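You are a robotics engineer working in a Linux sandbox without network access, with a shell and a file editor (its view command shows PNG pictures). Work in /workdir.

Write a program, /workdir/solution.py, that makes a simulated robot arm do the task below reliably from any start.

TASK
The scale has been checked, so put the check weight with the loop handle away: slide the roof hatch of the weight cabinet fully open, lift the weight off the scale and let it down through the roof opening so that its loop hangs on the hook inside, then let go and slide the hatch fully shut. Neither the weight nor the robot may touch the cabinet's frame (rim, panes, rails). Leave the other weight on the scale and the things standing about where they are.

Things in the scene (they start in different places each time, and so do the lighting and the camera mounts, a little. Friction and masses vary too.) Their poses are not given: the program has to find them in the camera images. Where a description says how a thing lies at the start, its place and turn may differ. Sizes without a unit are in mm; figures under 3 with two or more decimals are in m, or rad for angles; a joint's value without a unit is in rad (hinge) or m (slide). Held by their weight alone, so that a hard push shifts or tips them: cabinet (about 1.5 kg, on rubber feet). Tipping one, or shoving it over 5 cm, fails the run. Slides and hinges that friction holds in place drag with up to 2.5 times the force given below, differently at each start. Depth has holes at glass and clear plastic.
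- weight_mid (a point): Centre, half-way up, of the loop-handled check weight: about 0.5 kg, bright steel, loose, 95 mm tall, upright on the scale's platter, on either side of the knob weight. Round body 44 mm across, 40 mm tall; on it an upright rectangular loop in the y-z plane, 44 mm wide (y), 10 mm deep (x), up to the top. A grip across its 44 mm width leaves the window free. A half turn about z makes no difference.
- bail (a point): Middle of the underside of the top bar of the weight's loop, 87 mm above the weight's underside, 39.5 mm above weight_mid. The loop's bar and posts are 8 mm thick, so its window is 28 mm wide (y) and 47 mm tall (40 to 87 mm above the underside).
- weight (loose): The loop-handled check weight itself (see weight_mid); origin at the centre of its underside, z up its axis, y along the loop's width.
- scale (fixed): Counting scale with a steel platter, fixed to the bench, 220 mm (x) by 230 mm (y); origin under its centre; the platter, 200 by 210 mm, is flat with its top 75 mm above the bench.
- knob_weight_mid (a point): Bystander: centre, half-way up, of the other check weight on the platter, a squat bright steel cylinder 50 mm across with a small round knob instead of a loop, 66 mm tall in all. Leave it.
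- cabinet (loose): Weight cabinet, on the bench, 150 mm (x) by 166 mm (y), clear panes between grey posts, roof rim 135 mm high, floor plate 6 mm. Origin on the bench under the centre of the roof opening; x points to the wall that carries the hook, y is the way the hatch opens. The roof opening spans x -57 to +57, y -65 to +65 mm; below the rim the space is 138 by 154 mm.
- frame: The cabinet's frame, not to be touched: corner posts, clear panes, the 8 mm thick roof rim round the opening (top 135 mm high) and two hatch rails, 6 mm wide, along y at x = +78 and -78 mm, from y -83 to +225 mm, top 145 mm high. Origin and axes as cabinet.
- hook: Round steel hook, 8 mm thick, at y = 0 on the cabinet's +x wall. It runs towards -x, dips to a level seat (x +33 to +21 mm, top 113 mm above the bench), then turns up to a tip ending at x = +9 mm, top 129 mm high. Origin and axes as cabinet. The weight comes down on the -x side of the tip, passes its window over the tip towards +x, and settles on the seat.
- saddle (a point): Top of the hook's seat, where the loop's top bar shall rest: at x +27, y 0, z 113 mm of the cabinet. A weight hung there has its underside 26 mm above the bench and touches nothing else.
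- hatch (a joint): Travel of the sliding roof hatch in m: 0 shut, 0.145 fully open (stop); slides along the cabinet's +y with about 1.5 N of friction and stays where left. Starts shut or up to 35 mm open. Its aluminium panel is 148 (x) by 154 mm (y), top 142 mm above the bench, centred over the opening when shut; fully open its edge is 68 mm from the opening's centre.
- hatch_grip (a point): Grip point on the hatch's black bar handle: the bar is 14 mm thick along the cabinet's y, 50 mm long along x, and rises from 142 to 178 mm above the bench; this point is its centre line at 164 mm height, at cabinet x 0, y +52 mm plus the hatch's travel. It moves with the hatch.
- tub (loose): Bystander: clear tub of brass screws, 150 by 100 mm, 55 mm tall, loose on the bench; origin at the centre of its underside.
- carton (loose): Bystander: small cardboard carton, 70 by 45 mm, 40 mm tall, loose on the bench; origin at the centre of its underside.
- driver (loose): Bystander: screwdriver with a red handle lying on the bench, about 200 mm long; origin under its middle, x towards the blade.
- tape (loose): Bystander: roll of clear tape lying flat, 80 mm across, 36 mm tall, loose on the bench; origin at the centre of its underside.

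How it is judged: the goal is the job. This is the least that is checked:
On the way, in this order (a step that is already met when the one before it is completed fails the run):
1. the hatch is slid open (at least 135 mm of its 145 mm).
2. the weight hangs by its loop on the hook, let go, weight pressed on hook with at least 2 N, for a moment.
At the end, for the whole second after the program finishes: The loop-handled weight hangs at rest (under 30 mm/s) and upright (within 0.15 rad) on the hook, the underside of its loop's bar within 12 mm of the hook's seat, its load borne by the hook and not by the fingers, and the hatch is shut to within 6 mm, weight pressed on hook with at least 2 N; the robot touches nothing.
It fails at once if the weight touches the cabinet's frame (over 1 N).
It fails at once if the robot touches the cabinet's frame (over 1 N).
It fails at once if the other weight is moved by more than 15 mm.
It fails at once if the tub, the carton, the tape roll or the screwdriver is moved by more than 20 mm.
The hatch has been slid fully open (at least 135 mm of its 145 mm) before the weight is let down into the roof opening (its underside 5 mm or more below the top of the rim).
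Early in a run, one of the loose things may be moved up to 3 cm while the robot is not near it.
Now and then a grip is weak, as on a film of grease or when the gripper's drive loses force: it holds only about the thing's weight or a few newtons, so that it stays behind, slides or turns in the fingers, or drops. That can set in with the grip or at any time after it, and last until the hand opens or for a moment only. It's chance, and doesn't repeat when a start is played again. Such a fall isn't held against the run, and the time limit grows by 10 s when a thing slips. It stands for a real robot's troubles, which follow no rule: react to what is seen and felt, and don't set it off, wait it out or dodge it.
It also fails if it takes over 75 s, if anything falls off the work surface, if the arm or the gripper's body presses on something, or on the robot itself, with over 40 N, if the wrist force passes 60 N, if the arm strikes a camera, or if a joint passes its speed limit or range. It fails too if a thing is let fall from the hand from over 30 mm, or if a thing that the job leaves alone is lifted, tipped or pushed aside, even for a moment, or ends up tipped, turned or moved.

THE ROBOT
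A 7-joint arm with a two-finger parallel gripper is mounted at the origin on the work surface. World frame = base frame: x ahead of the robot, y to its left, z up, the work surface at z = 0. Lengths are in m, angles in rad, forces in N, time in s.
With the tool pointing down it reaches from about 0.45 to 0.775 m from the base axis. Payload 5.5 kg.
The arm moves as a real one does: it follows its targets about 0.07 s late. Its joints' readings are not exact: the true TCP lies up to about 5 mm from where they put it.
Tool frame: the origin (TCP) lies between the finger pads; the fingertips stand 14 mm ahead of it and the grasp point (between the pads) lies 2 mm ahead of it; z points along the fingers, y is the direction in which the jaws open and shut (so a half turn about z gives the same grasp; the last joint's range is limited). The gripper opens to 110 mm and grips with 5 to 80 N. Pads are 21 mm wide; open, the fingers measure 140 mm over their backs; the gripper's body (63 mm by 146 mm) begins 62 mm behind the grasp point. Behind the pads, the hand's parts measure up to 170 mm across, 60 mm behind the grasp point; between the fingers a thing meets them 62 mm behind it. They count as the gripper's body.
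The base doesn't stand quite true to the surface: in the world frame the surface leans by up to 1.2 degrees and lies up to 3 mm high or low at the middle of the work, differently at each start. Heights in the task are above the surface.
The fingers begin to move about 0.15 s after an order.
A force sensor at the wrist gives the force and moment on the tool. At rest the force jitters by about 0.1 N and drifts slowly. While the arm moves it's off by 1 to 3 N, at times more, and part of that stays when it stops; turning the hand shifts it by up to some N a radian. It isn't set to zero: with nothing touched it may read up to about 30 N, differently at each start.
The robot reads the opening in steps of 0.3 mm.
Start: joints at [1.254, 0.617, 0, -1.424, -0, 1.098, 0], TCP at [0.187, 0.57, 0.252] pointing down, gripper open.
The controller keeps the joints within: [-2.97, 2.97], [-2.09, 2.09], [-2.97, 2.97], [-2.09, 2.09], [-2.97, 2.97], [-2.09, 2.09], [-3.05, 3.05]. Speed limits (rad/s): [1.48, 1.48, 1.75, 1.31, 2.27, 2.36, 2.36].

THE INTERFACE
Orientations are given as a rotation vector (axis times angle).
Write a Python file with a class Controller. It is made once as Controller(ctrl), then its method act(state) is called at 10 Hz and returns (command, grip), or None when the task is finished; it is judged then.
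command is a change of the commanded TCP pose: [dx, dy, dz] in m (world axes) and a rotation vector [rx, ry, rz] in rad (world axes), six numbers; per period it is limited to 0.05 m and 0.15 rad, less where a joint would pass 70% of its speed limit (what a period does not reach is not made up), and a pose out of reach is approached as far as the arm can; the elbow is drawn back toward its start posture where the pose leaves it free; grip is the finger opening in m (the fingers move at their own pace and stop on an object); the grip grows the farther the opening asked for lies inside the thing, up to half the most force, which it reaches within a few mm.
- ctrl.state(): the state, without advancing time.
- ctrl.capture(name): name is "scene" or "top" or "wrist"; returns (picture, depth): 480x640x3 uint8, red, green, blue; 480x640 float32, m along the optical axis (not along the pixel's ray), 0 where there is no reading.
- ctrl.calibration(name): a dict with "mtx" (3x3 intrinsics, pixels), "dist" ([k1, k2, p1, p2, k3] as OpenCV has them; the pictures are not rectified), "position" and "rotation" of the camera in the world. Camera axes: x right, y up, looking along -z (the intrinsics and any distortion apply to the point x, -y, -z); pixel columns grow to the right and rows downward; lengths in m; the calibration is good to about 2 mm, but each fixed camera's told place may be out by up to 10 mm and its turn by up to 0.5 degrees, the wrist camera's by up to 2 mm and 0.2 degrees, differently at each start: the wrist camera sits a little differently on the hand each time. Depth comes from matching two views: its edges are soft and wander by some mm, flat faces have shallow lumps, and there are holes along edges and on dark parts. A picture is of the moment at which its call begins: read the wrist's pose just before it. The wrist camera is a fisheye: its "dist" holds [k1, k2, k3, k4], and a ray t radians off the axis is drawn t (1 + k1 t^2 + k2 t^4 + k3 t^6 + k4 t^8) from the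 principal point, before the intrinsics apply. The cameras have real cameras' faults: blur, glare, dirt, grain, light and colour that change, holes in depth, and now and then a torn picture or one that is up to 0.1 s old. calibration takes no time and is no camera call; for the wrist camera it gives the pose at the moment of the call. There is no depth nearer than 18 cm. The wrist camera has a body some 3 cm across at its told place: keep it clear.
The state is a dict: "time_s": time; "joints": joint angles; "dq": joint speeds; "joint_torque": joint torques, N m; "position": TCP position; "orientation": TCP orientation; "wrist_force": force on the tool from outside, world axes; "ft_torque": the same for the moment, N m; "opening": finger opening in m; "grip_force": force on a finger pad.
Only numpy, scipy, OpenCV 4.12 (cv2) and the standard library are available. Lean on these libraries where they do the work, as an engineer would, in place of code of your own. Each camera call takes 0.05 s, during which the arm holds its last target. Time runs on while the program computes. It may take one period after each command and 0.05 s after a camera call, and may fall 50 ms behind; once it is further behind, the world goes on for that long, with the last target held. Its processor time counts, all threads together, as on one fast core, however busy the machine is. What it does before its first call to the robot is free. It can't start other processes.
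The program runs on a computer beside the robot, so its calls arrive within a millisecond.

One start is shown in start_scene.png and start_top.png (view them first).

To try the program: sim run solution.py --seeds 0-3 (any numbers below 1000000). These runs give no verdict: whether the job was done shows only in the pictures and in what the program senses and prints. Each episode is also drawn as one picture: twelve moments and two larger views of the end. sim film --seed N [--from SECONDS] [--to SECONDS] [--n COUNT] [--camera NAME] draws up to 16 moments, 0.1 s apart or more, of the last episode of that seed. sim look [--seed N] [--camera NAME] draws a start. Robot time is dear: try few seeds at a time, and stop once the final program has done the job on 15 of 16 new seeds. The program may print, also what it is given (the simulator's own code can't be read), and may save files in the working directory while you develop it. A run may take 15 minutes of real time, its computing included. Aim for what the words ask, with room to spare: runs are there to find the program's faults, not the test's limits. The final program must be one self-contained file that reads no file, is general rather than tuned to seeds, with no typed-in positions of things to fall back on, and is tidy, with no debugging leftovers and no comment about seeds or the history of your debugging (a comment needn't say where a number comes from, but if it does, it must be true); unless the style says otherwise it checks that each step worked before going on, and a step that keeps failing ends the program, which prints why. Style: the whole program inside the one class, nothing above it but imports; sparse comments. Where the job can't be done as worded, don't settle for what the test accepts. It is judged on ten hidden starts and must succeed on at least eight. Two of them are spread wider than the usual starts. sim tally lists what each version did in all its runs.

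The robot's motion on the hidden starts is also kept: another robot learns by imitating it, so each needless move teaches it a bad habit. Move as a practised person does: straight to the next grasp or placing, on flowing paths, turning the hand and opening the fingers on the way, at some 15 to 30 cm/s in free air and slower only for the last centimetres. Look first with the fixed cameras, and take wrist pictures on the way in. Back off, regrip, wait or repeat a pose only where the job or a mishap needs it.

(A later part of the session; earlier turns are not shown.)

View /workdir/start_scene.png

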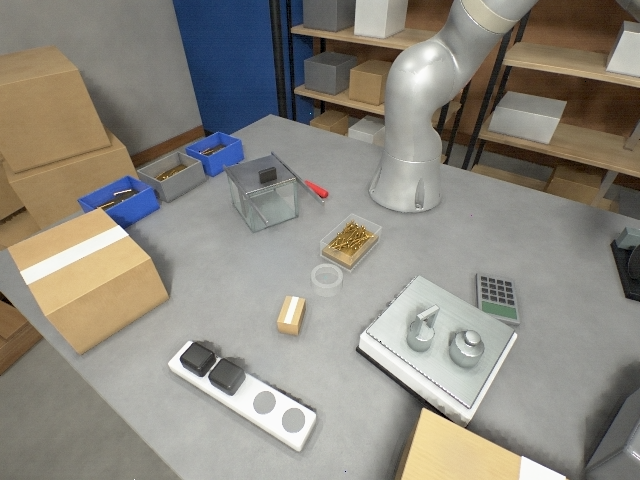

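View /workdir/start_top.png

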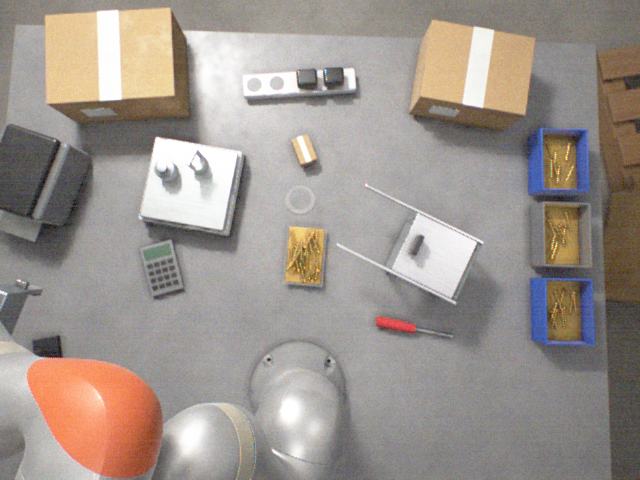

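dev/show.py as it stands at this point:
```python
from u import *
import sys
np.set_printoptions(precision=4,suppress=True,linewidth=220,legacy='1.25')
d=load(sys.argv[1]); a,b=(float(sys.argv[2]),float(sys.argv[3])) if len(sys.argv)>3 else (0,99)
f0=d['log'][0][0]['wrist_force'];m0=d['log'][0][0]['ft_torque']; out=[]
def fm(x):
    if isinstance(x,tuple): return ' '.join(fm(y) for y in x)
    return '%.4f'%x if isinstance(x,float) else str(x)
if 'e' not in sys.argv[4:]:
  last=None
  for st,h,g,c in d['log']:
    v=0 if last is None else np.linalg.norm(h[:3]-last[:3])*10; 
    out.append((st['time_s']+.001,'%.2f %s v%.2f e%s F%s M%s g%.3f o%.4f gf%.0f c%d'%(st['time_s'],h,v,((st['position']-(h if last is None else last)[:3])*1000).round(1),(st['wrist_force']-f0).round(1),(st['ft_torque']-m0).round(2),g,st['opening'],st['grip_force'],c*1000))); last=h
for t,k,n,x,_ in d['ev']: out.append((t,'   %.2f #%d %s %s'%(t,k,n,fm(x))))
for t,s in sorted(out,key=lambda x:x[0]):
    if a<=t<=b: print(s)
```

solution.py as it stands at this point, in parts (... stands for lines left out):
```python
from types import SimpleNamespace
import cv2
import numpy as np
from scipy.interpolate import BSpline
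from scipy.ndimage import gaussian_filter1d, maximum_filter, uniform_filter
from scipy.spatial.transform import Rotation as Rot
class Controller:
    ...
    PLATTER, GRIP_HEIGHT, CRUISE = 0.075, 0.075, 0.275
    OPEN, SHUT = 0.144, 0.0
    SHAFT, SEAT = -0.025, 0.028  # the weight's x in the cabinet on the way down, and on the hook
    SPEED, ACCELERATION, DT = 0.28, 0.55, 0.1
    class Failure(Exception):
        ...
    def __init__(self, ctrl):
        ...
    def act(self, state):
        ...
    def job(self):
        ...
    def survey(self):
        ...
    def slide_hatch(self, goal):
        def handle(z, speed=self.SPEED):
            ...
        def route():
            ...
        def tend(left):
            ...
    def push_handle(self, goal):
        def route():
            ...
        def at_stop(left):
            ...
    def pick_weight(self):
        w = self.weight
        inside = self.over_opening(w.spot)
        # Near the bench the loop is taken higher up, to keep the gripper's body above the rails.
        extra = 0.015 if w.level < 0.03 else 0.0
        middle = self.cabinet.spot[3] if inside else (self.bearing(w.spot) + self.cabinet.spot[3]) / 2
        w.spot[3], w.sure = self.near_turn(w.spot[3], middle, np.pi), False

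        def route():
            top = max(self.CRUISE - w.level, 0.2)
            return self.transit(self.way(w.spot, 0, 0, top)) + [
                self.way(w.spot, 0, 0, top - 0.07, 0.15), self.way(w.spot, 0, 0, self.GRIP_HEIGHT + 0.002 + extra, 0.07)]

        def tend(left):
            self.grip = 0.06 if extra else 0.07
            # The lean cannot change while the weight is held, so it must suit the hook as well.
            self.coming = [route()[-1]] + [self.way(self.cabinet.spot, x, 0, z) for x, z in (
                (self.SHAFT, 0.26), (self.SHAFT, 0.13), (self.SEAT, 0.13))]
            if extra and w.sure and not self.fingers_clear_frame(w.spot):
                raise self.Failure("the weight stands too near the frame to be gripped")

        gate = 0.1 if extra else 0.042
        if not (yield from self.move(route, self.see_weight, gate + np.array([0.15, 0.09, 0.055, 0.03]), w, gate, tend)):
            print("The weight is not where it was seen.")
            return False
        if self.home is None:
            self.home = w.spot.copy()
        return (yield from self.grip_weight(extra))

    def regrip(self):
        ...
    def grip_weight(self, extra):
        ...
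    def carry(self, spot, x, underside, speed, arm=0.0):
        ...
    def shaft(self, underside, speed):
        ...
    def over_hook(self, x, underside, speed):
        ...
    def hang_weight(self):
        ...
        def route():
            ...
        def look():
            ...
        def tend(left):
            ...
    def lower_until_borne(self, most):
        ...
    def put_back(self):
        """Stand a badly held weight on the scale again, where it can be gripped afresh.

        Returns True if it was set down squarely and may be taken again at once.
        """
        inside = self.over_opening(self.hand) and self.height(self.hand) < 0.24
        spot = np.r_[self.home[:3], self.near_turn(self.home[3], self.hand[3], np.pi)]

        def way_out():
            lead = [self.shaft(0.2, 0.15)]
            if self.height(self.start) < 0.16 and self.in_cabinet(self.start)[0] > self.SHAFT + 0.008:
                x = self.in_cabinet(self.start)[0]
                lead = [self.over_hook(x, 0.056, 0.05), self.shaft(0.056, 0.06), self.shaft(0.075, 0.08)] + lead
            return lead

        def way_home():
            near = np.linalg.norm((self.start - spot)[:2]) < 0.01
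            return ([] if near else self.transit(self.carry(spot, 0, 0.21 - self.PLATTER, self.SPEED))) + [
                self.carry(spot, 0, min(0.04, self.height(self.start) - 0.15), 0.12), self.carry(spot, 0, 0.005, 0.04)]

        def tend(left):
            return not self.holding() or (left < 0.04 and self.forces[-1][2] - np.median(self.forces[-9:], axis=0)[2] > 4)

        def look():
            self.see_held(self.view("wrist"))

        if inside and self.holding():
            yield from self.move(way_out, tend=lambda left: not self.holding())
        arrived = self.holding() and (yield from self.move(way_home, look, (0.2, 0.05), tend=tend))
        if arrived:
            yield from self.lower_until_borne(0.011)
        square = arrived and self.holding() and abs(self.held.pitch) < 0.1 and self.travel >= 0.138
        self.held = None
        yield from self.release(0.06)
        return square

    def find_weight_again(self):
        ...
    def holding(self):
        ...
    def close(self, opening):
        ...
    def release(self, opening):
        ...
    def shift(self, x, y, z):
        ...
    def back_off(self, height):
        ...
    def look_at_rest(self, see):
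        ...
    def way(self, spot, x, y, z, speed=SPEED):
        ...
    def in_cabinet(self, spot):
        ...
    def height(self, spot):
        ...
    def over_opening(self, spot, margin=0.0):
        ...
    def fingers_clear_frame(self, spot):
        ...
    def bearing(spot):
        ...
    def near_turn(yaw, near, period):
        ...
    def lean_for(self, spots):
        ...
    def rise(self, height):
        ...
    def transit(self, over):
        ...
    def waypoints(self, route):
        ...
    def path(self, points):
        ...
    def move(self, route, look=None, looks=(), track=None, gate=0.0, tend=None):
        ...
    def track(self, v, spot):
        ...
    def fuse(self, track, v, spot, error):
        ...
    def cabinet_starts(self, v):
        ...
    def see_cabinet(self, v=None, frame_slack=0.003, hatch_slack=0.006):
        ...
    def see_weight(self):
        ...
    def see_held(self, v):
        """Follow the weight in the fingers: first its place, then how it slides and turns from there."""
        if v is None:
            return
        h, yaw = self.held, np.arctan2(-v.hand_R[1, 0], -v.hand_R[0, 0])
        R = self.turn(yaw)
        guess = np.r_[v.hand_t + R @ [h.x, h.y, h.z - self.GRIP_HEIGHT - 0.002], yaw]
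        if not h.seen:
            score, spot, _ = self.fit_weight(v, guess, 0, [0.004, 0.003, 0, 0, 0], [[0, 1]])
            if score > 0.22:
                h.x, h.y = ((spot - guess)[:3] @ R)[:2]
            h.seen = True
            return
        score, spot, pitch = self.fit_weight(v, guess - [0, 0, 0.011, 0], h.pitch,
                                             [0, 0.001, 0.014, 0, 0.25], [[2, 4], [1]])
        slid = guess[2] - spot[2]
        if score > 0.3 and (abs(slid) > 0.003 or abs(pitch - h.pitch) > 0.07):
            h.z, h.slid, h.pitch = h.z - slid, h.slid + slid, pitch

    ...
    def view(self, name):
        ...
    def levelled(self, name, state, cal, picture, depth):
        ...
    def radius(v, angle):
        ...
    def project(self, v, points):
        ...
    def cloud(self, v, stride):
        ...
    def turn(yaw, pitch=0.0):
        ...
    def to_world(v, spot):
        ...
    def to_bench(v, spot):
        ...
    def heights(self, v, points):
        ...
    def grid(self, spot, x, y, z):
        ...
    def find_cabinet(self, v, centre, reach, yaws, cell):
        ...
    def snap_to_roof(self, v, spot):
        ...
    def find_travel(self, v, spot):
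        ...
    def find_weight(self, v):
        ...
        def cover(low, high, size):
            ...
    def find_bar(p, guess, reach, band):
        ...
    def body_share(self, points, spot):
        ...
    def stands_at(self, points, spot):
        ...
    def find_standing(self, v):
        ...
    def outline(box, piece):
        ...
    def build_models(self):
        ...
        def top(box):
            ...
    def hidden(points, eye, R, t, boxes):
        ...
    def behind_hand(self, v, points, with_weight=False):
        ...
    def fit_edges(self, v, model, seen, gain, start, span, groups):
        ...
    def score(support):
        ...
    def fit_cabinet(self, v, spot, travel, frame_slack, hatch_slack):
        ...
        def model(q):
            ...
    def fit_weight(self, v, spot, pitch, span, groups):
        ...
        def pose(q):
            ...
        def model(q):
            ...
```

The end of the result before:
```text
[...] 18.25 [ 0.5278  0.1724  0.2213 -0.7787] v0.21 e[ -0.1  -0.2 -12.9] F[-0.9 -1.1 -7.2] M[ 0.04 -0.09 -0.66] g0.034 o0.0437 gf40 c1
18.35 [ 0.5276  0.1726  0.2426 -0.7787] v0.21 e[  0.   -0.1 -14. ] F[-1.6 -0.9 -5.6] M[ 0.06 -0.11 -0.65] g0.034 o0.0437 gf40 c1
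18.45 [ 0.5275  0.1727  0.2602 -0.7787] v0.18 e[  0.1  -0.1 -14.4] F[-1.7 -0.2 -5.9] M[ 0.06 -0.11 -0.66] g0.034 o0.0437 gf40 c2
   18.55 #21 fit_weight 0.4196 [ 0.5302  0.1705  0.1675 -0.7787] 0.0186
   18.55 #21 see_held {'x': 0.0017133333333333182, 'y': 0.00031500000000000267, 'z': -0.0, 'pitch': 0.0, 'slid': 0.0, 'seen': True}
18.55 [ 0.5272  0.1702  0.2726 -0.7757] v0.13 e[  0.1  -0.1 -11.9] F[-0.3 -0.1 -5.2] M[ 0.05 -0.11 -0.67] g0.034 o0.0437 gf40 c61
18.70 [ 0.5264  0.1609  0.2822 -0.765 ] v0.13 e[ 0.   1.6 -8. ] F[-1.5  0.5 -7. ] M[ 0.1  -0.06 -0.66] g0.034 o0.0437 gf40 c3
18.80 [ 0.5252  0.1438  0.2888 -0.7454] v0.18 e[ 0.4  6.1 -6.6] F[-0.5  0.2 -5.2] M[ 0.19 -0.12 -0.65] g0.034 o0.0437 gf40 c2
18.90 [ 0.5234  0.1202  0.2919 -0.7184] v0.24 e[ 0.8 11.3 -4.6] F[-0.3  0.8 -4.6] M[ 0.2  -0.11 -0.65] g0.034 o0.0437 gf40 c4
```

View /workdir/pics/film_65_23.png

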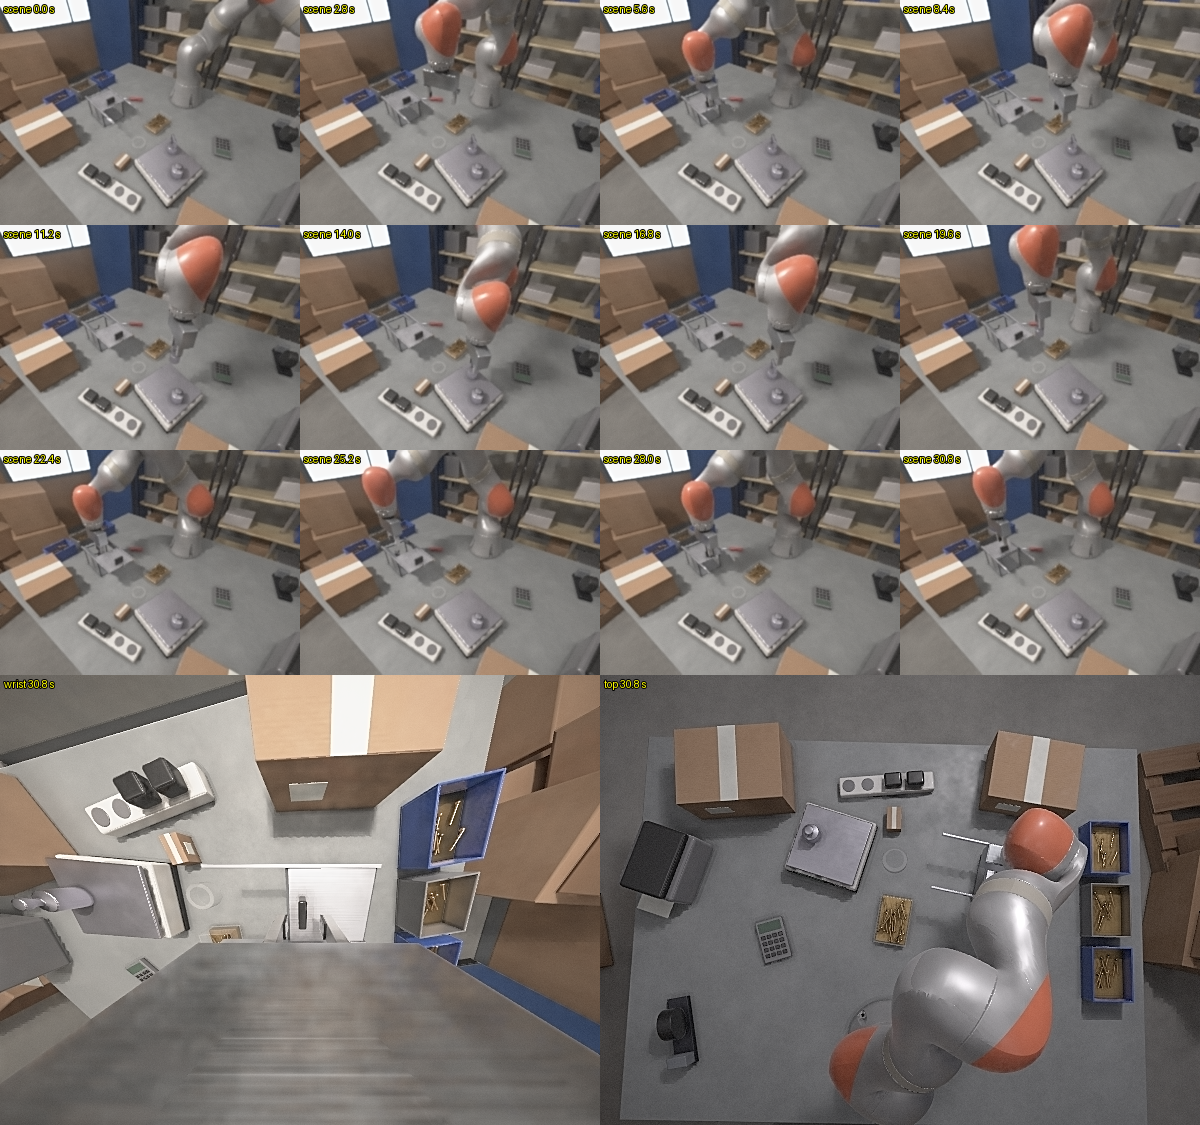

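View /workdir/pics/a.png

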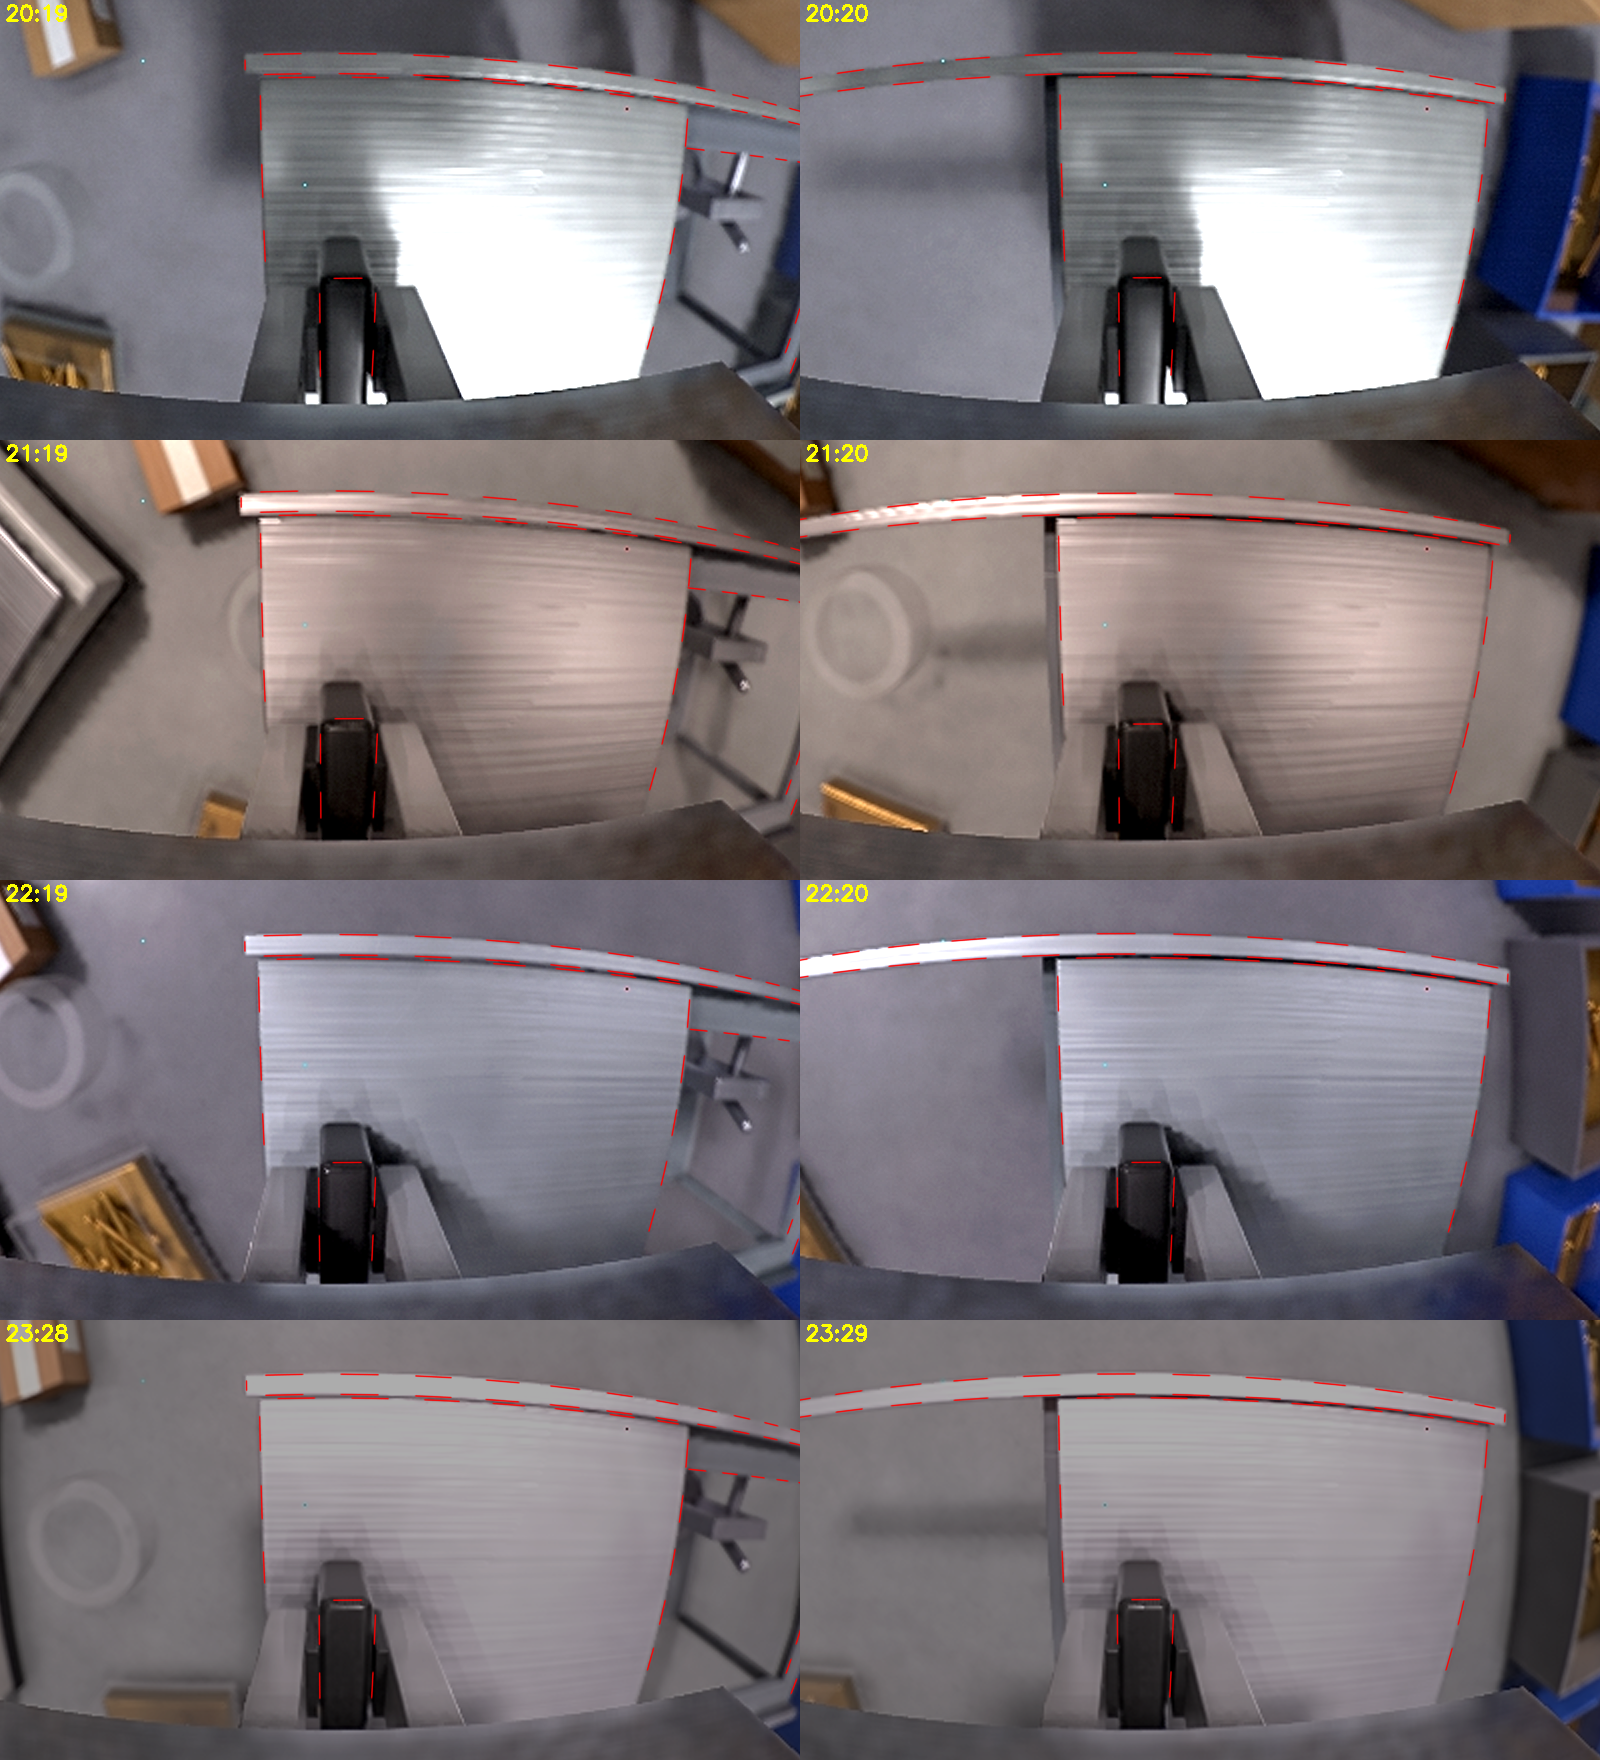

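```bash
cd /workdir && cat dev/off.py dev/u.py dev/dbg.py; ls dev d; python3 - <<'P'
import sys; sys.path.insert(0,'dev')
from off import *
d=load(23); L=[]
for k in (11,12,13,14,20,21):
    E=[e[4] for e in d['ev'] if e[1]==k and e[4] is not None]
    L.append(draw(d['pics'][k][3],(280,250,400,370),4,[]).copy())
    L.append(draw(d['pics'][k][3],(280,250,400,370),4,np.concatenate(E)).copy())
cv2.imwrite('pics/a.png',grid(L,4))
P
```

View /workdir/pics/a.png

```text
from u import *
import time,sys
np.set_printoptions(precision=4,suppress=True,linewidth=200)
exec(open('/workdir/solution.py').read())
class F:
    def state(s): return dict(position=np.zeros(3),orientation=np.array([0,np.pi,0]))
p=Controller(F())
fe=p.fit_edges
def fe2(v,model,seen,*a):
    r=fe(v,model,seen,*a); p.last=p.project(v,model(r[1])[seen]); return r
p.fit_edges=fe2
def draw(img,box,f,E):
    im=cv2.resize(img[:,:,::-1],None,fx=f,fy=f,interpolation=cv2.INTER_CUBIC); im=cv2.convertScaleAbs(im,alpha=130/im[f*150:f*330,f*250:f*400].mean())
    for a,b in E:
        a,b=a*.75+b*.25,a*.25+b*.75
        cv2.line(im,*[tuple((((x+.5)*f-.5)*16).astype(int)) for x in (a,b)],(0,0,255),1,cv2.LINE_AA,4)
    return im[box[1]*f:box[3]*f,box[0]*f:box[2]*f]
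def grid(L,n):
    L=L+[np.zeros_like(L[0])]*(-len(L)%n); return np.vstack([np.hstack(L[i:i+n]) for i in range(0,len(L),n)])
import pickle,cv2,numpy as np
from scipy.spatial.transform import Rotation as R
def rays(cal,fish=False):
    u,v=np.meshgrid(np.arange(640.),np.arange(480.))
    p=np.stack([u,v],-1).reshape(-1,1,2)
    if fish:
        K=cal['mtx'];k=cal['dist']
        x=(u-K[0,2])/K[0,0];y=(v-K[1,2])/K[1,1];r=np.hypot(x,y)+1e-9
        t=np.linspace(0,1.6,2000);td=t*(1+k[0]*t**2+k[1]*t**4+k[2]*t**6+k[3]*t**8)
        th=np.minimum(np.interp(r,td,t),1.5);q=np.stack([x,y],-1)*(np.tan(th)/r)[...,None]
    else: q=cv2.undistortPoints(p,cal['mtx'],cal['dist']).reshape(480,640,2)
    return np.dstack([q[...,0],-q[...,1],-np.ones((480,640))])
def cloud(cal,dep,fish=False):
    P=(rays(cal,fish)*dep[...,None])@R.from_rotvec(cal['rotation']).as_matrix().T+cal['position']
    P[dep<=0]=np.nan
    return P
def col(z,lo=-0.01,hi=0.19):
    c=cv2.applyColorMap(np.clip((np.nan_to_num(z)-lo)/(hi-lo)*255,0,255).astype(np.uint8),cv2.COLORMAP_TURBO);c[np.isnan(z)]=0;return c

def load(seed):
    d=dict(log=[],pics=[],ev=[]); f=open(f'/workdir/d/r{seed}.pkl','rb')
    while True:
        try: x=pickle.load(f)
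        except Exception: return d
        x[1]=[P[:4]+((P[4]/10000).astype(np.float32) if P[4].dtype==np.uint16 else P[4],)+P[5:] for P in x[1]]
        for k,y in zip(d,x): d[k]+=y

import pickle, time
_C = Controller
class Controller(_C):
    def __init__(s, ctrl):
        s.log=[]; s.pics=[]; s.ev=[]; s.n=[0,0,0]
        fn='/workdir/d/run_%d.pkl'%(time.time_ns()%10**12); print(fn); s.f=open(fn,'wb')
        super().__init__(ctrl)
    def act(s, st):
        t=time.process_time()
        try: r=super().act(st)
        except Exception:
            import traceback; print(traceback.format_exc()); r=None
        s.log.append((st,s.hand.copy(),s.grip,time.process_time()-t))
        if r is None:
            for n in ('wrist','scene'): s.view(n)
        L=[s.log,s.pics,s.ev]; pickle.dump([x[k:] for x,k in zip(L,s.n)],s.f); s.f.flush(); s.n=[len(x) for x in L]
        return r
    def levelled(s,name,state,cal,img,dep):
        s.pics.append((name,state,cal,img,(dep*10000).clip(0,65000).astype(np.uint16),s.step.copy())); return super().levelled(name,state,cal,img,dep)
def _wrap(n):
    def f(s,*a,**k):
        r=getattr(_C,n)(s,*a,**k)
        x=r
        if n=='fuse': x=(s.to_world(a[1],a[2]),a[0].spot.copy(),a[0].sure)
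        if n=='see_held': x=dict(vars(s.held))
        s.ev.append((s.state['time_s'],len(s.pics)-1,n,x,getattr(s,'_last',None) if n.startswith('fit') else None)); return r
    setattr(Controller,n,f)
for _n in ['fit_cabinet','fit_weight','fuse','see_held','find_cabinet','find_weight','find_standing']: _wrap(_n)
def _fe(s,v,model,seen,*a):
    r=_C.fit_edges(s,v,model,seen,*a); s._last=s.project(v,model(r[1])[seen]); return r
Controller.fit_edges=_fe
d:
h0.pkl
h1.pkl
h2.pkl
h3.pkl
r0.pkl
r1.pkl
r10.pkl
r11.pkl
r12.pkl
r13.pkl
r14.pkl
r15.pkl
r16.pkl
r17.pkl
r18.pkl
r19.pkl
r2.pkl
r20.pkl
r21.pkl
r22.pkl
r23.pkl
r3.pkl
r4.pkl
r5.pkl
r6.pkl
r7.pkl
r8.pkl
r9.pkl
s0.pkl
s1.pkl
s2.pkl
s3.pkl
s4.pkl
s5.pkl
s6.pkl
s7.pkl

dev:
cap.log
cap.py
dbg.py
go.sh
head.py
hov.py
hov_tail.py
inj.py
l
m.py
mkinj.py
off.py
p0.py
percep.py
pic.py
run.py
show.py
sl.py
sum.py
t.py
t2.py
task.py
top.py
u.py
```

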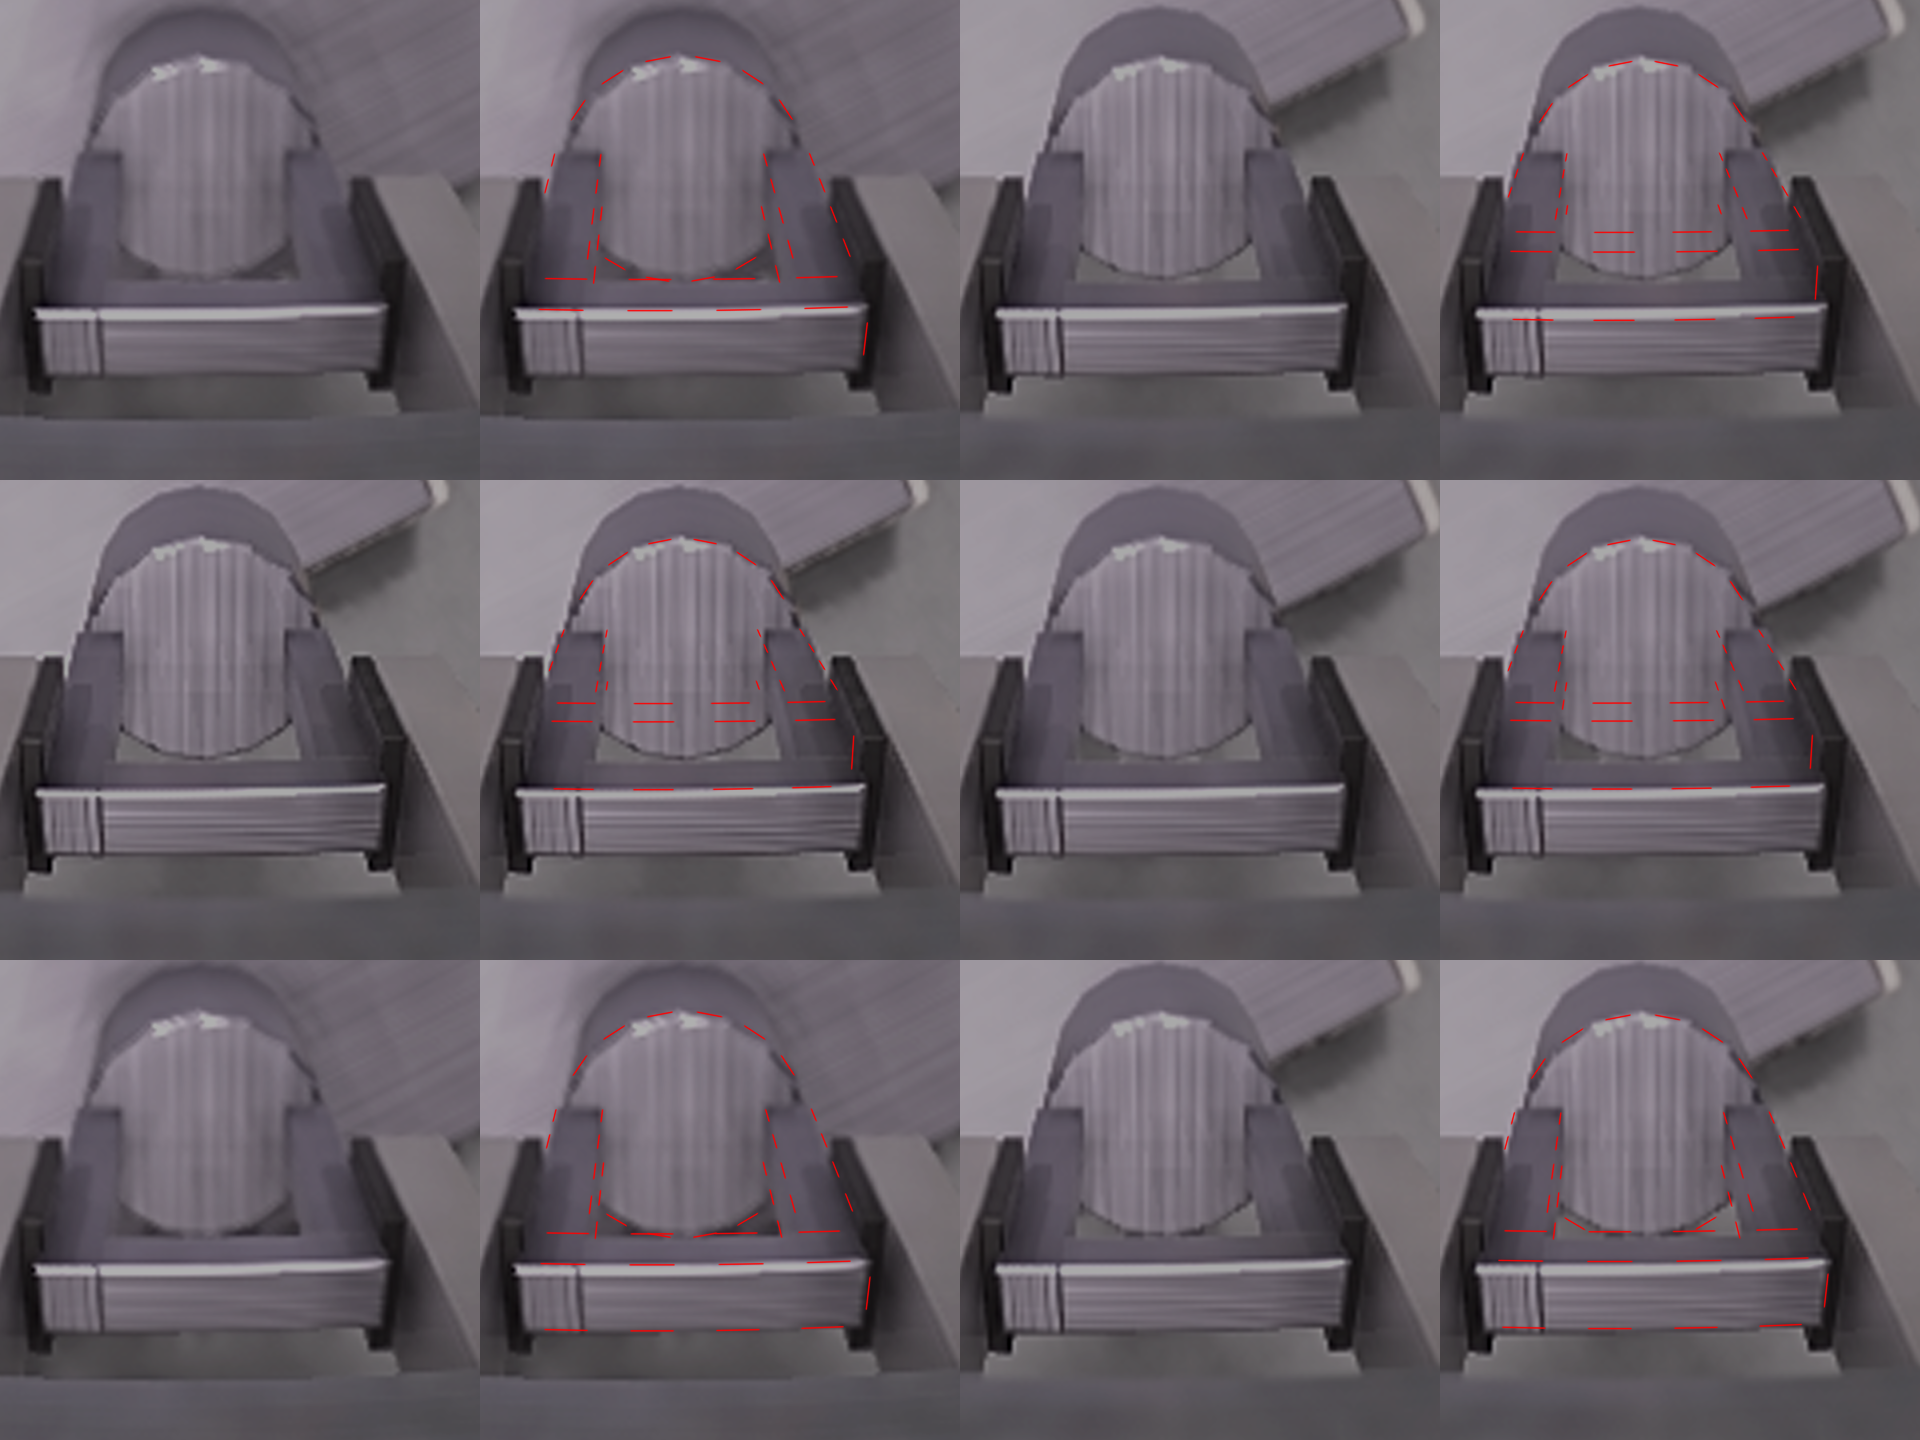

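```bash
cd /workdir && cat > dev/held.py <<'P'
from off import *
from types import SimpleNamespace as S
for s in sys.argv[1:]:
    d=load(s); out=[]; ref=None; p.rays={}
    for e in d['ev']:
        if e[2]!='see_held': continue
        name,st,cal,img,dep,step=d['pics'][e[1]]; p.step=step
        v=p.levelled(name,st,cal,img,dep)
        if v is None: continue
        H=e[3]; yaw=np.arctan2(-v.hand_R[1,0],-v.hand_R[0,0]); R_=p.turn(yaw)
        if ref is None or (H['x'],H['y'])!=ref[0]:
            guess=np.r_[v.hand_t+R_@[H['x'],H['y'],H['z']-.077],yaw]
            uv=p.project(v,np.array([[x,y,z] for x in(-.005,.005) for y in(-.02,.02) for z in(.04,.095)])@R_.T+guess[:3])
            (x0,y0),(x1,y1)=uv.min(0).astype(int),uv.max(0).astype(int)
            z0=H['z']; new=True
        else: new=False
        g=np.log(v.picture[y0:y1+3,x0:x1].mean(2)+10)
        g=cv2.Sobel(cv2.GaussianBlur(g,(0,0),1),cv2.CV_32F,0,1)
        if new: ref=((H['x'],H['y']),g); out.append('|'); continue
        ncc=cv2.matchTemplate(g,ref[1],cv2.TM_CCOEFF_NORMED)[0,0]
        a=cv2.matchTemplate(abs(g),abs(ref[1]),cv2.TM_CCOEFF_NORMED)[0,0]
        guess=np.r_[v.hand_t+R_@[H['x'],H['y'],z0-.077],yaw]
        s0=p.fit_weight(v,guess,0,[0,.001,.002,0,.04],[[2,4],[1]])[0]
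        s1,sp,pi=p.fit_weight(v,guess-[0,0,.011,0],0,[0,.001,.014,0,.25],[[2,4],[1]])
        out.append('%.2f,%.2f(%.2f/%.2f %.0f)%s'%(ncc,a,s0,s1,1000*(guess[2]-sp[2]),'*' if H['slid'] else ''))
    print(s,' '.join(out))
P
cd dev && python3 held.py $(seq 0 23)
```

```text
Traceback (most recent call last):
  File "/workdir/dev/held.py", line 12, in <module>
    guess=np.r_[v.hand_t+R_@[H['x'],H['y'],H['z']-.077],yaw]
                             ~^^^^^
TypeError: tuple indices must be integers or slices, not str
```

```bash
cd /workdir/dev && ls -la ../d/r*.pkl | awk '{print $8,$9}' | tr '\n' ' '; python3 held.py $(seq 4 23) 2>&1 | tail -25
```

```text
06:36 ../d/r0.pkl 06:39 ../d/r1.pkl 06:59 ../d/r10.pkl 06:59 ../d/r11.pkl 07:09 ../d/r12.pkl 07:18 ../d/r13.pkl 07:09 ../d/r14.pkl 07:09 ../d/r15.pkl 07:12 ../d/r16.pkl 07:18 ../d/r17.pkl 07:15 ../d/r18.pkl 07:15 ../d/r19.pkl 06:39 ../d/r2.pkl 07:20 ../d/r20.pkl 07:20 ../d/r21.pkl 07:20 ../d/r22.pkl 07:20 ../d/r23.pkl 06:39 ../d/r3.pkl 06:59 ../d/r4.pkl 07:00 ../d/r5.pkl 07:00 ../d/r6.pkl 07:18 ../d/r7.pkl 06:52 ../d/r8.pkl 06:59 ../d/r9.pkl 4 | | 0.89,0.87(0.59/0.57 1) 0.61,0.51(0.75/0.73 1) 0.61,0.51(0.71/0.69 1) 0.55,0.46(0.69/0.65 1) 0.62,0.59(0.49/0.46 2) 0.50,0.39(0.49/0.41 1)
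5 | 0.91,0.92(0.48/0.43 -2) | 0.90,0.88(0.67/0.67 -1) 0.71,0.66(0.57/0.55 1) 0.64,0.57(0.55/0.55 1) 0.63,0.58(0.55/0.53 1) 0.76,0.70(0.46/0.49 1) 0.44,0.44(0.43/0.39 1)
6 | 0.87,0.86(0.67/0.65 1) -0.06,0.17(0.47/0.54 10)
7 | 0.96,0.95(0.65/0.64 0) 0.07,0.42(0.61/0.55 1) 0.14,0.43(0.62/0.57 1) 0.17,0.39(0.54/0.49 1) -0.24,0.49(0.44/0.41 2)
8 | 0.91,0.93(0.57/0.55 0) 0.72,0.71(0.55/0.52 -1) 0.73,0.71(0.56/0.58 -1) 0.75,0.74(0.62/0.60 -1) 0.77,0.73(0.49/0.48 -1) 0.61,0.61(0.42/0.40 1)
9 | 0.89,0.89(0.61/0.60 0)
10 | 0.83,0.83(0.55/0.55 2)
11 | 0.79,0.85(0.54/0.60 -1) 0.57,0.70(0.53/0.58 -0) 0.38,0.67(0.60/0.55 -0) 0.41,0.62(0.60/0.64 0) | 0.77,0.73(0.54/0.55 -0) 0.75,0.72(0.58/0.61 -2)
12 | 0.85,0.79(0.62/0.59 0) 0.59,0.60(0.60/0.53 0) 0.43,0.60(0.59/0.58 0) 0.50,0.57(0.55/0.54 0) -0.14,0.61(0.39/0.32 1) 0.54,0.53(0.33/0.30 1)
13 | 0.83,0.76(0.58/0.56 0) 0.73,0.70(0.45/0.42 -1) 0.76,0.73(0.50/0.44 -0) 0.69,0.66(0.49/0.45 -1) 0.07,0.70(0.39/0.35 0)
14 | 0.95,0.94(0.49/0.46 4) 0.32,0.31(0.50/0.48 4) 0.26,0.32(0.47/0.46 4) 0.20,0.29(0.53/0.54 4) 0.11,0.20(0.28/0.32 5) 0.34,0.16(0.23/0.23 5)
15 | 0.86,0.83(0.49/0.47 0) 0.89,0.88(0.52/0.51 0) 0.88,0.87(0.57/0.55 0) 0.88,0.86(0.59/0.58 0) 0.04,0.62(0.37/0.28 1) 0.75,0.71(0.33/0.29 1)
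16 | 0.90,0.86(0.43/0.44 -0) 0.21,0.38(0.58/0.53 -1) 0.17,0.37(0.53/0.49 -1) 0.19,0.38(0.55/0.50 -1) 0.13,0.40(0.48/0.45 -1) 0.20,0.39(0.44/0.40 -1)
17 | 0.84,0.87(0.65/0.59 -0) 0.31,0.45(0.61/0.58 -1) 0.31,0.44(0.67/0.66 -0) 0.34,0.39(0.70/0.68 -1) 0.16,0.31(0.61/0.59 -1) 0.21,0.28(0.62/0.59 -0)
18 | 0.95,0.94(0.58/0.56 0) -0.21,0.55(0.68/0.64 0) -0.22,0.53(0.69/0.68 0) -0.21,0.59(0.71/0.67 0) -0.14,0.50(0.70/0.66 0) 0.81,0.82(0.62/0.57 1) 0.94,0.93(0.63/0.59 0) | 0.95,0.95(0.58/0.56 0) -0.18,0.55(0.65/0.62 0) -0.21,0.52(0.69/0.67 0) -0.20,0.58(0.69/0.62 -0) -0.11,0.47(0.69/0.66 0) -0.08,0.39(0.60/0.57 1)
19 | 0.91,0.93(0.53/0.48 0) 0.24,0.40(0.56/0.54 -1) 0.27,0.40(0.55/0.54 -0) 0.25,0.34(0.58/0.53 -1) 0.29,0.38(0.42/0.42 -1) 0.13,0.34(0.39/0.32 -0)
20 | 0.67,0.60(0.60/0.53 1) 0.52,0.45(0.57/0.58 -1) 0.56,0.50(0.61/0.62 -0) 0.51,0.46(0.62/0.60 -1) 0.50,0.44(0.66/0.58 1) 0.47,0.42(0.55/0.53 1)
21 | 0.79,0.80(0.67/0.63 1) 0.31,0.54(0.64/0.61 1) 0.33,0.52(0.62/0.55 1) 0.32,0.50(0.51/0.50 1) -0.10,0.29(0.42/0.38 1) 0.19,0.35(0.44/0.38 2)
22 | 0.89,0.86(0.67/0.64 -0) -0.12,0.54(0.63/0.64 -0) -0.13,0.53(0.62/0.60 -1) -0.07,0.50(0.60/0.57 -0) -0.37,0.59(0.62/0.58 0) -0.16,0.39(0.62/0.58 0)
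23 | 0.91,0.94(0.41/0.41 10)* 0.88,0.91(0.44/0.37 -1)* 0.93,0.95(0.43/0.42 13)* | 0.90,0.92(0.46/0.42 0) 0.82,0.86(0.57/0.51 -0) 0.90,0.90(0.57/0.48 -0) 0.82,0.87(0.59/0.51 0) 0.80,0.81(0.46/0.40 1) 0.81,0.78(0.34/0.28 -2)
```

```bash
cd /workdir/dev && python3 show.py 14 9 18 e | grep -v '^[0-9]' | cut -c1-190 | head -40; cat > held2.py <<'P'
from off import *
import pickle
rows=[]
for s in [4,5,7,8,9,10,11,12,13,14,15,16,17,18,19,20,21,22,23]:
    d=load(s); ref=None; p.rays={}
    for e in d['ev']:
        if e[2]!='see_held': continue
        name,st,cal,img,dep,step=d['pics'][e[1]]; p.step=step
        v=p.levelled(name,st,cal,img,dep)
        if v is None or not .04<st['opening']<.05: continue
        H=e[3]; yaw=np.arctan2(-v.hand_R[1,0],-v.hand_R[0,0]); R_=p.turn(yaw)
        if ref!=(H['x'],H['y']): ref=(H['x'],H['y']); z0=H['z']; continue
        for dl in (0,.005,.008,.012,.016):
            guess=np.r_[v.hand_t+R_@[H['x'],H['y'],z0-.077+dl],yaw]
            loc=[0,.001,.002,0,.04]
            s0=p.fit_weight(v,guess,0,loc,[[2,4],[1]])[0]
            r=[s,e[1],dl,s0]
            for pr in (.25,.04):
                s1,sp,pi=p.fit_weight(v,guess-[0,0,.011,0],0,[0,.001,.014,0,pr],[[2,4],[1]])
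                s2,sp,pi=p.fit_weight(v,sp,pi,loc,[[2,4],[1]])
                r+=[s1,s2,guess[2]-sp[2],pi]
            rows.append(r)
np.save('rows.npy',rows)
P
python3 held2.py; python3 - <<'P'
import numpy as np
np.set_printoptions(precision=3,suppress=True,linewidth=200)
r=np.load('/workdir/dev/rows.npy')
for o in (4,8):
  for dl in (0,.005,.008,.012,.016):
    a=r[r[:,2]==dl]; ok=abs(a[:,o+2]-dl)<.003
    print(o,dl,len(a),'right',ok.sum(),'margin right pct',np.percentile((a[:,o+1]-a[:,3])[ok],[5,15,50,95]),'wrong',np.sort((a[:,o+1]-a[:,3])[~ok]))
print(r[(r[:,2]==0)&((abs(r[:,6])>.003)|(abs(r[:,10])>.003))])
P
```

```text
   9.10 #8 fit_weight 0.3789 [0.4407 0.2366 0.0755 0.3559] 0.0000
   9.10 #8 fuse [0.4401 0.2378 0.0769 0.3535] [0.4404 0.2373 0.0771 0.3544] True
   9.35 #9 fit_weight 0.4772 [0.4395 0.2366 0.0766 0.3203] 0.0000
   9.35 #9 fuse [0.4387 0.2372 0.0764 0.3203] [0.439  0.2371 0.077  0.3325] True
   9.60 #10 fit_weight 0.4658 [0.4396 0.2366 0.0771 0.2767] 0.0000
   9.60 #10 fuse [0.4389 0.2367 0.0762 0.2767] [0.4389 0.2369 0.077  0.3028] True
   10.55 #11 fit_weight 0.3248 [0.441  0.2384 0.0766 0.303 ] 0.0000
   10.55 #11 see_held {'x': 0.0, 'y': 0.0, 'z': -0.0, 'pitch': 0.0, 'slid': 0.0, 'seen': 0.3247702752525237}
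   11.30 #12 fit_weight 0.4219 [0.4387 0.2372 0.1647 0.303 ] -0.0122
   11.30 #12 see_held {'x': 0.0, 'y': 0.0, 'z': -0.0, 'pitch': 0.0, 'slid': 0.0, 'seen': 0.3247702752525237}
   13.65 #13 fit_weight 0.4553 [ 0.5005 -0.32    0.2025 -0.0797] 0.0018
   13.65 #13 see_held {'x': 0.0, 'y': 0.0, 'z': -0.0, 'pitch': 0.0, 'slid': 0.0, 'seen': 0.3247702752525237}
   13.65 #13 fit_cabinet 0.4611 [ 0.5313 -0.3662  0.     -0.108 ] 0.1444
   13.65 #13 fuse [ 0.5313 -0.3662  0.0072 -0.108 ] [ 0.5303 -0.3641  0.0065 -0.1073] True
   13.90 #14 fit_weight 0.4417 [ 0.5049 -0.3541  0.1903 -0.1026] 0.0046
   13.90 #14 see_held {'x': 0.0, 'y': 0.0, 'z': -0.0, 'pitch': 0.0, 'slid': 0.0, 'seen': 0.3247702752525237}
   13.90 #14 fit_cabinet 0.6536 [ 0.5314 -0.3648  0.     -0.1073] 0.1446
   13.90 #14 fuse [ 0.5313 -0.3648  0.0072 -0.1073] [ 0.5309 -0.3645  0.007  -0.1073] True
   14.15 #15 fit_weight 0.4473 [ 0.5061 -0.3619  0.1662 -0.1074] 0.0066
   14.15 #15 see_held {'x': 0.0, 'y': 0.0, 'z': -0.0, 'pitch': 0.0, 'slid': 0.0, 'seen': 0.3247702752525237}
   14.15 #15 fit_cabinet 0.7011 [ 0.531  -0.364   0.     -0.1073] 0.1446
   14.15 #15 fuse [ 0.5309 -0.364   0.0071 -0.1073] [ 0.5309 -0.3641  0.0072 -0.1072] True
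   14.90 #16 fit_weight 0.2521 [ 0.5016 -0.36    0.0641 -0.1071] -0.0400
   14.90 #16 see_held {'x': 0.0, 'y': 0.0, 'z': -0.0, 'pitch': 0.0, 'slid': 0.0, 'seen': 0.3247702752525237}
   15.65 #17 fit_weight 0.2263 [ 0.5495 -0.3657  0.0526 -0.1071] -0.0114
   15.65 #17 fit_weight 0.2345 [ 0.5495 -0.3658  0.05   -0.1071] 0.0033
   15.65 #17 see_held {'x': 0.0, 'y': 0.0, 'z': -0.0, 'pitch': 0.0, 'slid': 0.0, 'seen': 0.3247702752525237}
4 0 113 right 105 margin right pct [-0.022 -0.009  0.001  0.04 ] wrong [-0.001  0.009  0.016  0.021  0.027  0.029  0.074  0.097]
4 0.005 113 right 106 margin right pct [-0.012  0.031  0.125  0.248] wrong [-0.038  0.009  0.13   0.167  0.182  0.205  0.227]
4 0.008 113 right 107 margin right pct [0.015 0.08  0.141 0.239] wrong [0.067 0.106 0.127 0.221 0.25  0.257]
4 0.012 113 right 107 margin right pct [0.057 0.151 0.24  0.371] wrong [0.015 0.117 0.153 0.257 0.26  0.292]
4 0.016 113 right 107 margin right pct [0.128 0.181 0.281 0.401] wrong [0.017 0.19  0.201 0.246 0.248 0.297]
8 0 113 right 107 margin right pct [-0.031 -0.013  0.001  0.031] wrong [0.008 0.012 0.027 0.043 0.067 0.09 ]
8 0.005 113 right 104 margin right pct [-0.011  0.022  0.128  0.253] wrong [-0.045  0.002  0.006  0.008  0.128  0.161  0.171  0.214  0.219]
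8 0.008 113 right 107 margin right pct [0.03  0.073 0.143 0.242] wrong [0.056 0.108 0.112 0.226 0.252 0.268]
8 0.012 113 right 107 margin right pct [0.085 0.155 0.247 0.36 ] wrong [0.015 0.127 0.157 0.247 0.255 0.273]
8 0.016 113 right 107 margin right pct [0.134 0.181 0.286 0.4  ] wrong [0.009 0.187 0.2   0.243 0.247 0.307]
[[14.    12.     0.     0.487  0.463  0.516  0.004 -0.009  0.466  0.495  0.004 -0.007]
 [14.    13.     0.     0.504  0.482  0.531  0.004 -0.004  0.486  0.531  0.004 -0.004]
 [14.    14.     0.     0.468  0.46   0.477  0.004  0.005  0.459  0.511  0.004  0.006]
 [14.    15.     0.     0.531  0.541  0.547  0.004 -0.     0.535  0.544  0.004  0.001]
 [14.    16.     0.     0.277  0.324  0.373  0.005 -0.025  0.325  0.367  0.005 -0.024]
 [14.    17.     0.     0.228  0.234  0.301  0.005  0.005  0.242  0.295  0.005  0.009]
 [23.    12.     0.     0.408  0.411  0.429  0.013  0.14   0.376  0.42   0.     0.012]
 [23.    14.     0.     0.426  0.418  0.425  0.013  0.139  0.407  0.442  0.     0.014]]
```

```bash
cd /workdir && python3 - <<'P'
import glob
def rep(a,b):
    n=0
    for f in ('dev/head.py','dev/top.py','dev/task.py','dev/percep.py'):
        t=open(f).read()
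        if a in t: n+=t.count(a); open(f,'w').write(t.replace(a,b))
    assert n==1,(n,a)
rep('''        score, spot, pitch = self.fit_weight(v, guess - [0, 0, 0.011, 0], h.pitch,
                                             [0, 0.001, 0.014, 0, 0.25], [[2, 4], [1]])
        slid = guess[2] - spot[2]
        if score > 0.3 and (abs(slid) > 0.003 or abs(pitch - h.pitch) > 0.07):
            h.z, h.slid, h.pitch = h.z - slid, h.slid + slid, pitch
''','''        wide, narrow, groups = [0, 0.001, 0.014, 0, 0.25], [0, 0.001, 0.002, 0, 0.04], [[2, 4], [1]]
        _, spot, pitch = self.fit_weight(v, guess - [0, 0, 0.011, 0], h.pitch, wide, groups)
        if abs(guess[2] - spot[2]) < 0.003 and abs(pitch - h.pitch) < 0.07:
            return
        # The bar's parallel edges look alike, so a new pose must fit clearly better than the old one.
        score, spot, pitch = self.fit_weight(v, spot, pitch, narrow, groups)
        if score > max(0.3, self.fit_weight(v, guess, h.pitch, narrow, groups)[0] + 0.05):
            slid = guess[2] - spot[2]
            h.z, h.slid, h.pitch = h.z - slid, h.slid + slid, pitch
''')
rep("self.lower_until_borne(0.011)","self.lower_until_borne(0.011 + max(self.held.slid, 0))")
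rep('''                self.way(w.spot, 0, 0, top - 0.07, 0.15), self.way(w.spot, 0, 0, self.GRIP_HEIGHT + 0.002 + extra, 0.07)]
''','''                self.way(w.spot, 0, 0, top - 0.07, 0.15),
                self.way(w.spot, 0, 0, self.GRIP_HEIGHT + 0.002 + extra, 0.07)]
''')
rep('''        if not (yield from self.move(route, self.see_weight, gate + np.array([0.15, 0.09, 0.055, 0.03]), w, gate, tend)):
''','''        looks = gate + np.array([0.15, 0.09, 0.055, 0.03])
        if not (yield from self.move(route, self.see_weight, looks, w, gate, tend)):
''')
rep('''            return not self.holding() or (left < 0.04 and self.forces[-1][2] - np.median(self.forces[-9:], axis=0)[2] > 4)
''','''            push = self.forces[-1] - np.median(self.forces[-9:], axis=0)
            return not self.holding() or (left < 0.04 and push[2] > 4)
''')
P
cat dev/head.py dev/top.py dev/task.py dev/percep.py > solution.py; awk 'length>120' solution.py
cat > dev/held3.py <<'P'
from off import *
from types import SimpleNamespace as S
res={}
for s in [4,5,7,8,9,10,11,12,13,15,16,17,18,19,20,21,22,23]:
    d=load(s); ref=None; p.rays={}
    for e in d['ev']:
        if e[2]!='see_held': continue
        name,st,cal,img,dep,step=d['pics'][e[1]]; p.step=step
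        v=p.levelled(name,st,cal,img,dep); H=e[3]
        if v is None or not .04<st['opening']<.05: continue
        if ref!=(H['x'],H['y']): ref=(H['x'],H['y']); z0=H['z']; continue
        for dl in (0,.008,.014):
            p.held=S(x=H['x'],y=H['y'],z=z0+dl,pitch=0.,slid=0.,seen=True); p.see_held(v)
            res.setdefault(dl,[]).append('none' if p.held.slid==0 else 'right' if abs(p.held.slid-dl)<.003 else 'wrong')
for k,x in res.items(): print(k,{a:x.count(a) for a in set(x)})
P
cd dev; python3 held3.py
```

```text
0 {'none': 107}
0.008 {'right': 97, 'none': 10}
0.014 {'right': 103, 'none': 4}
```

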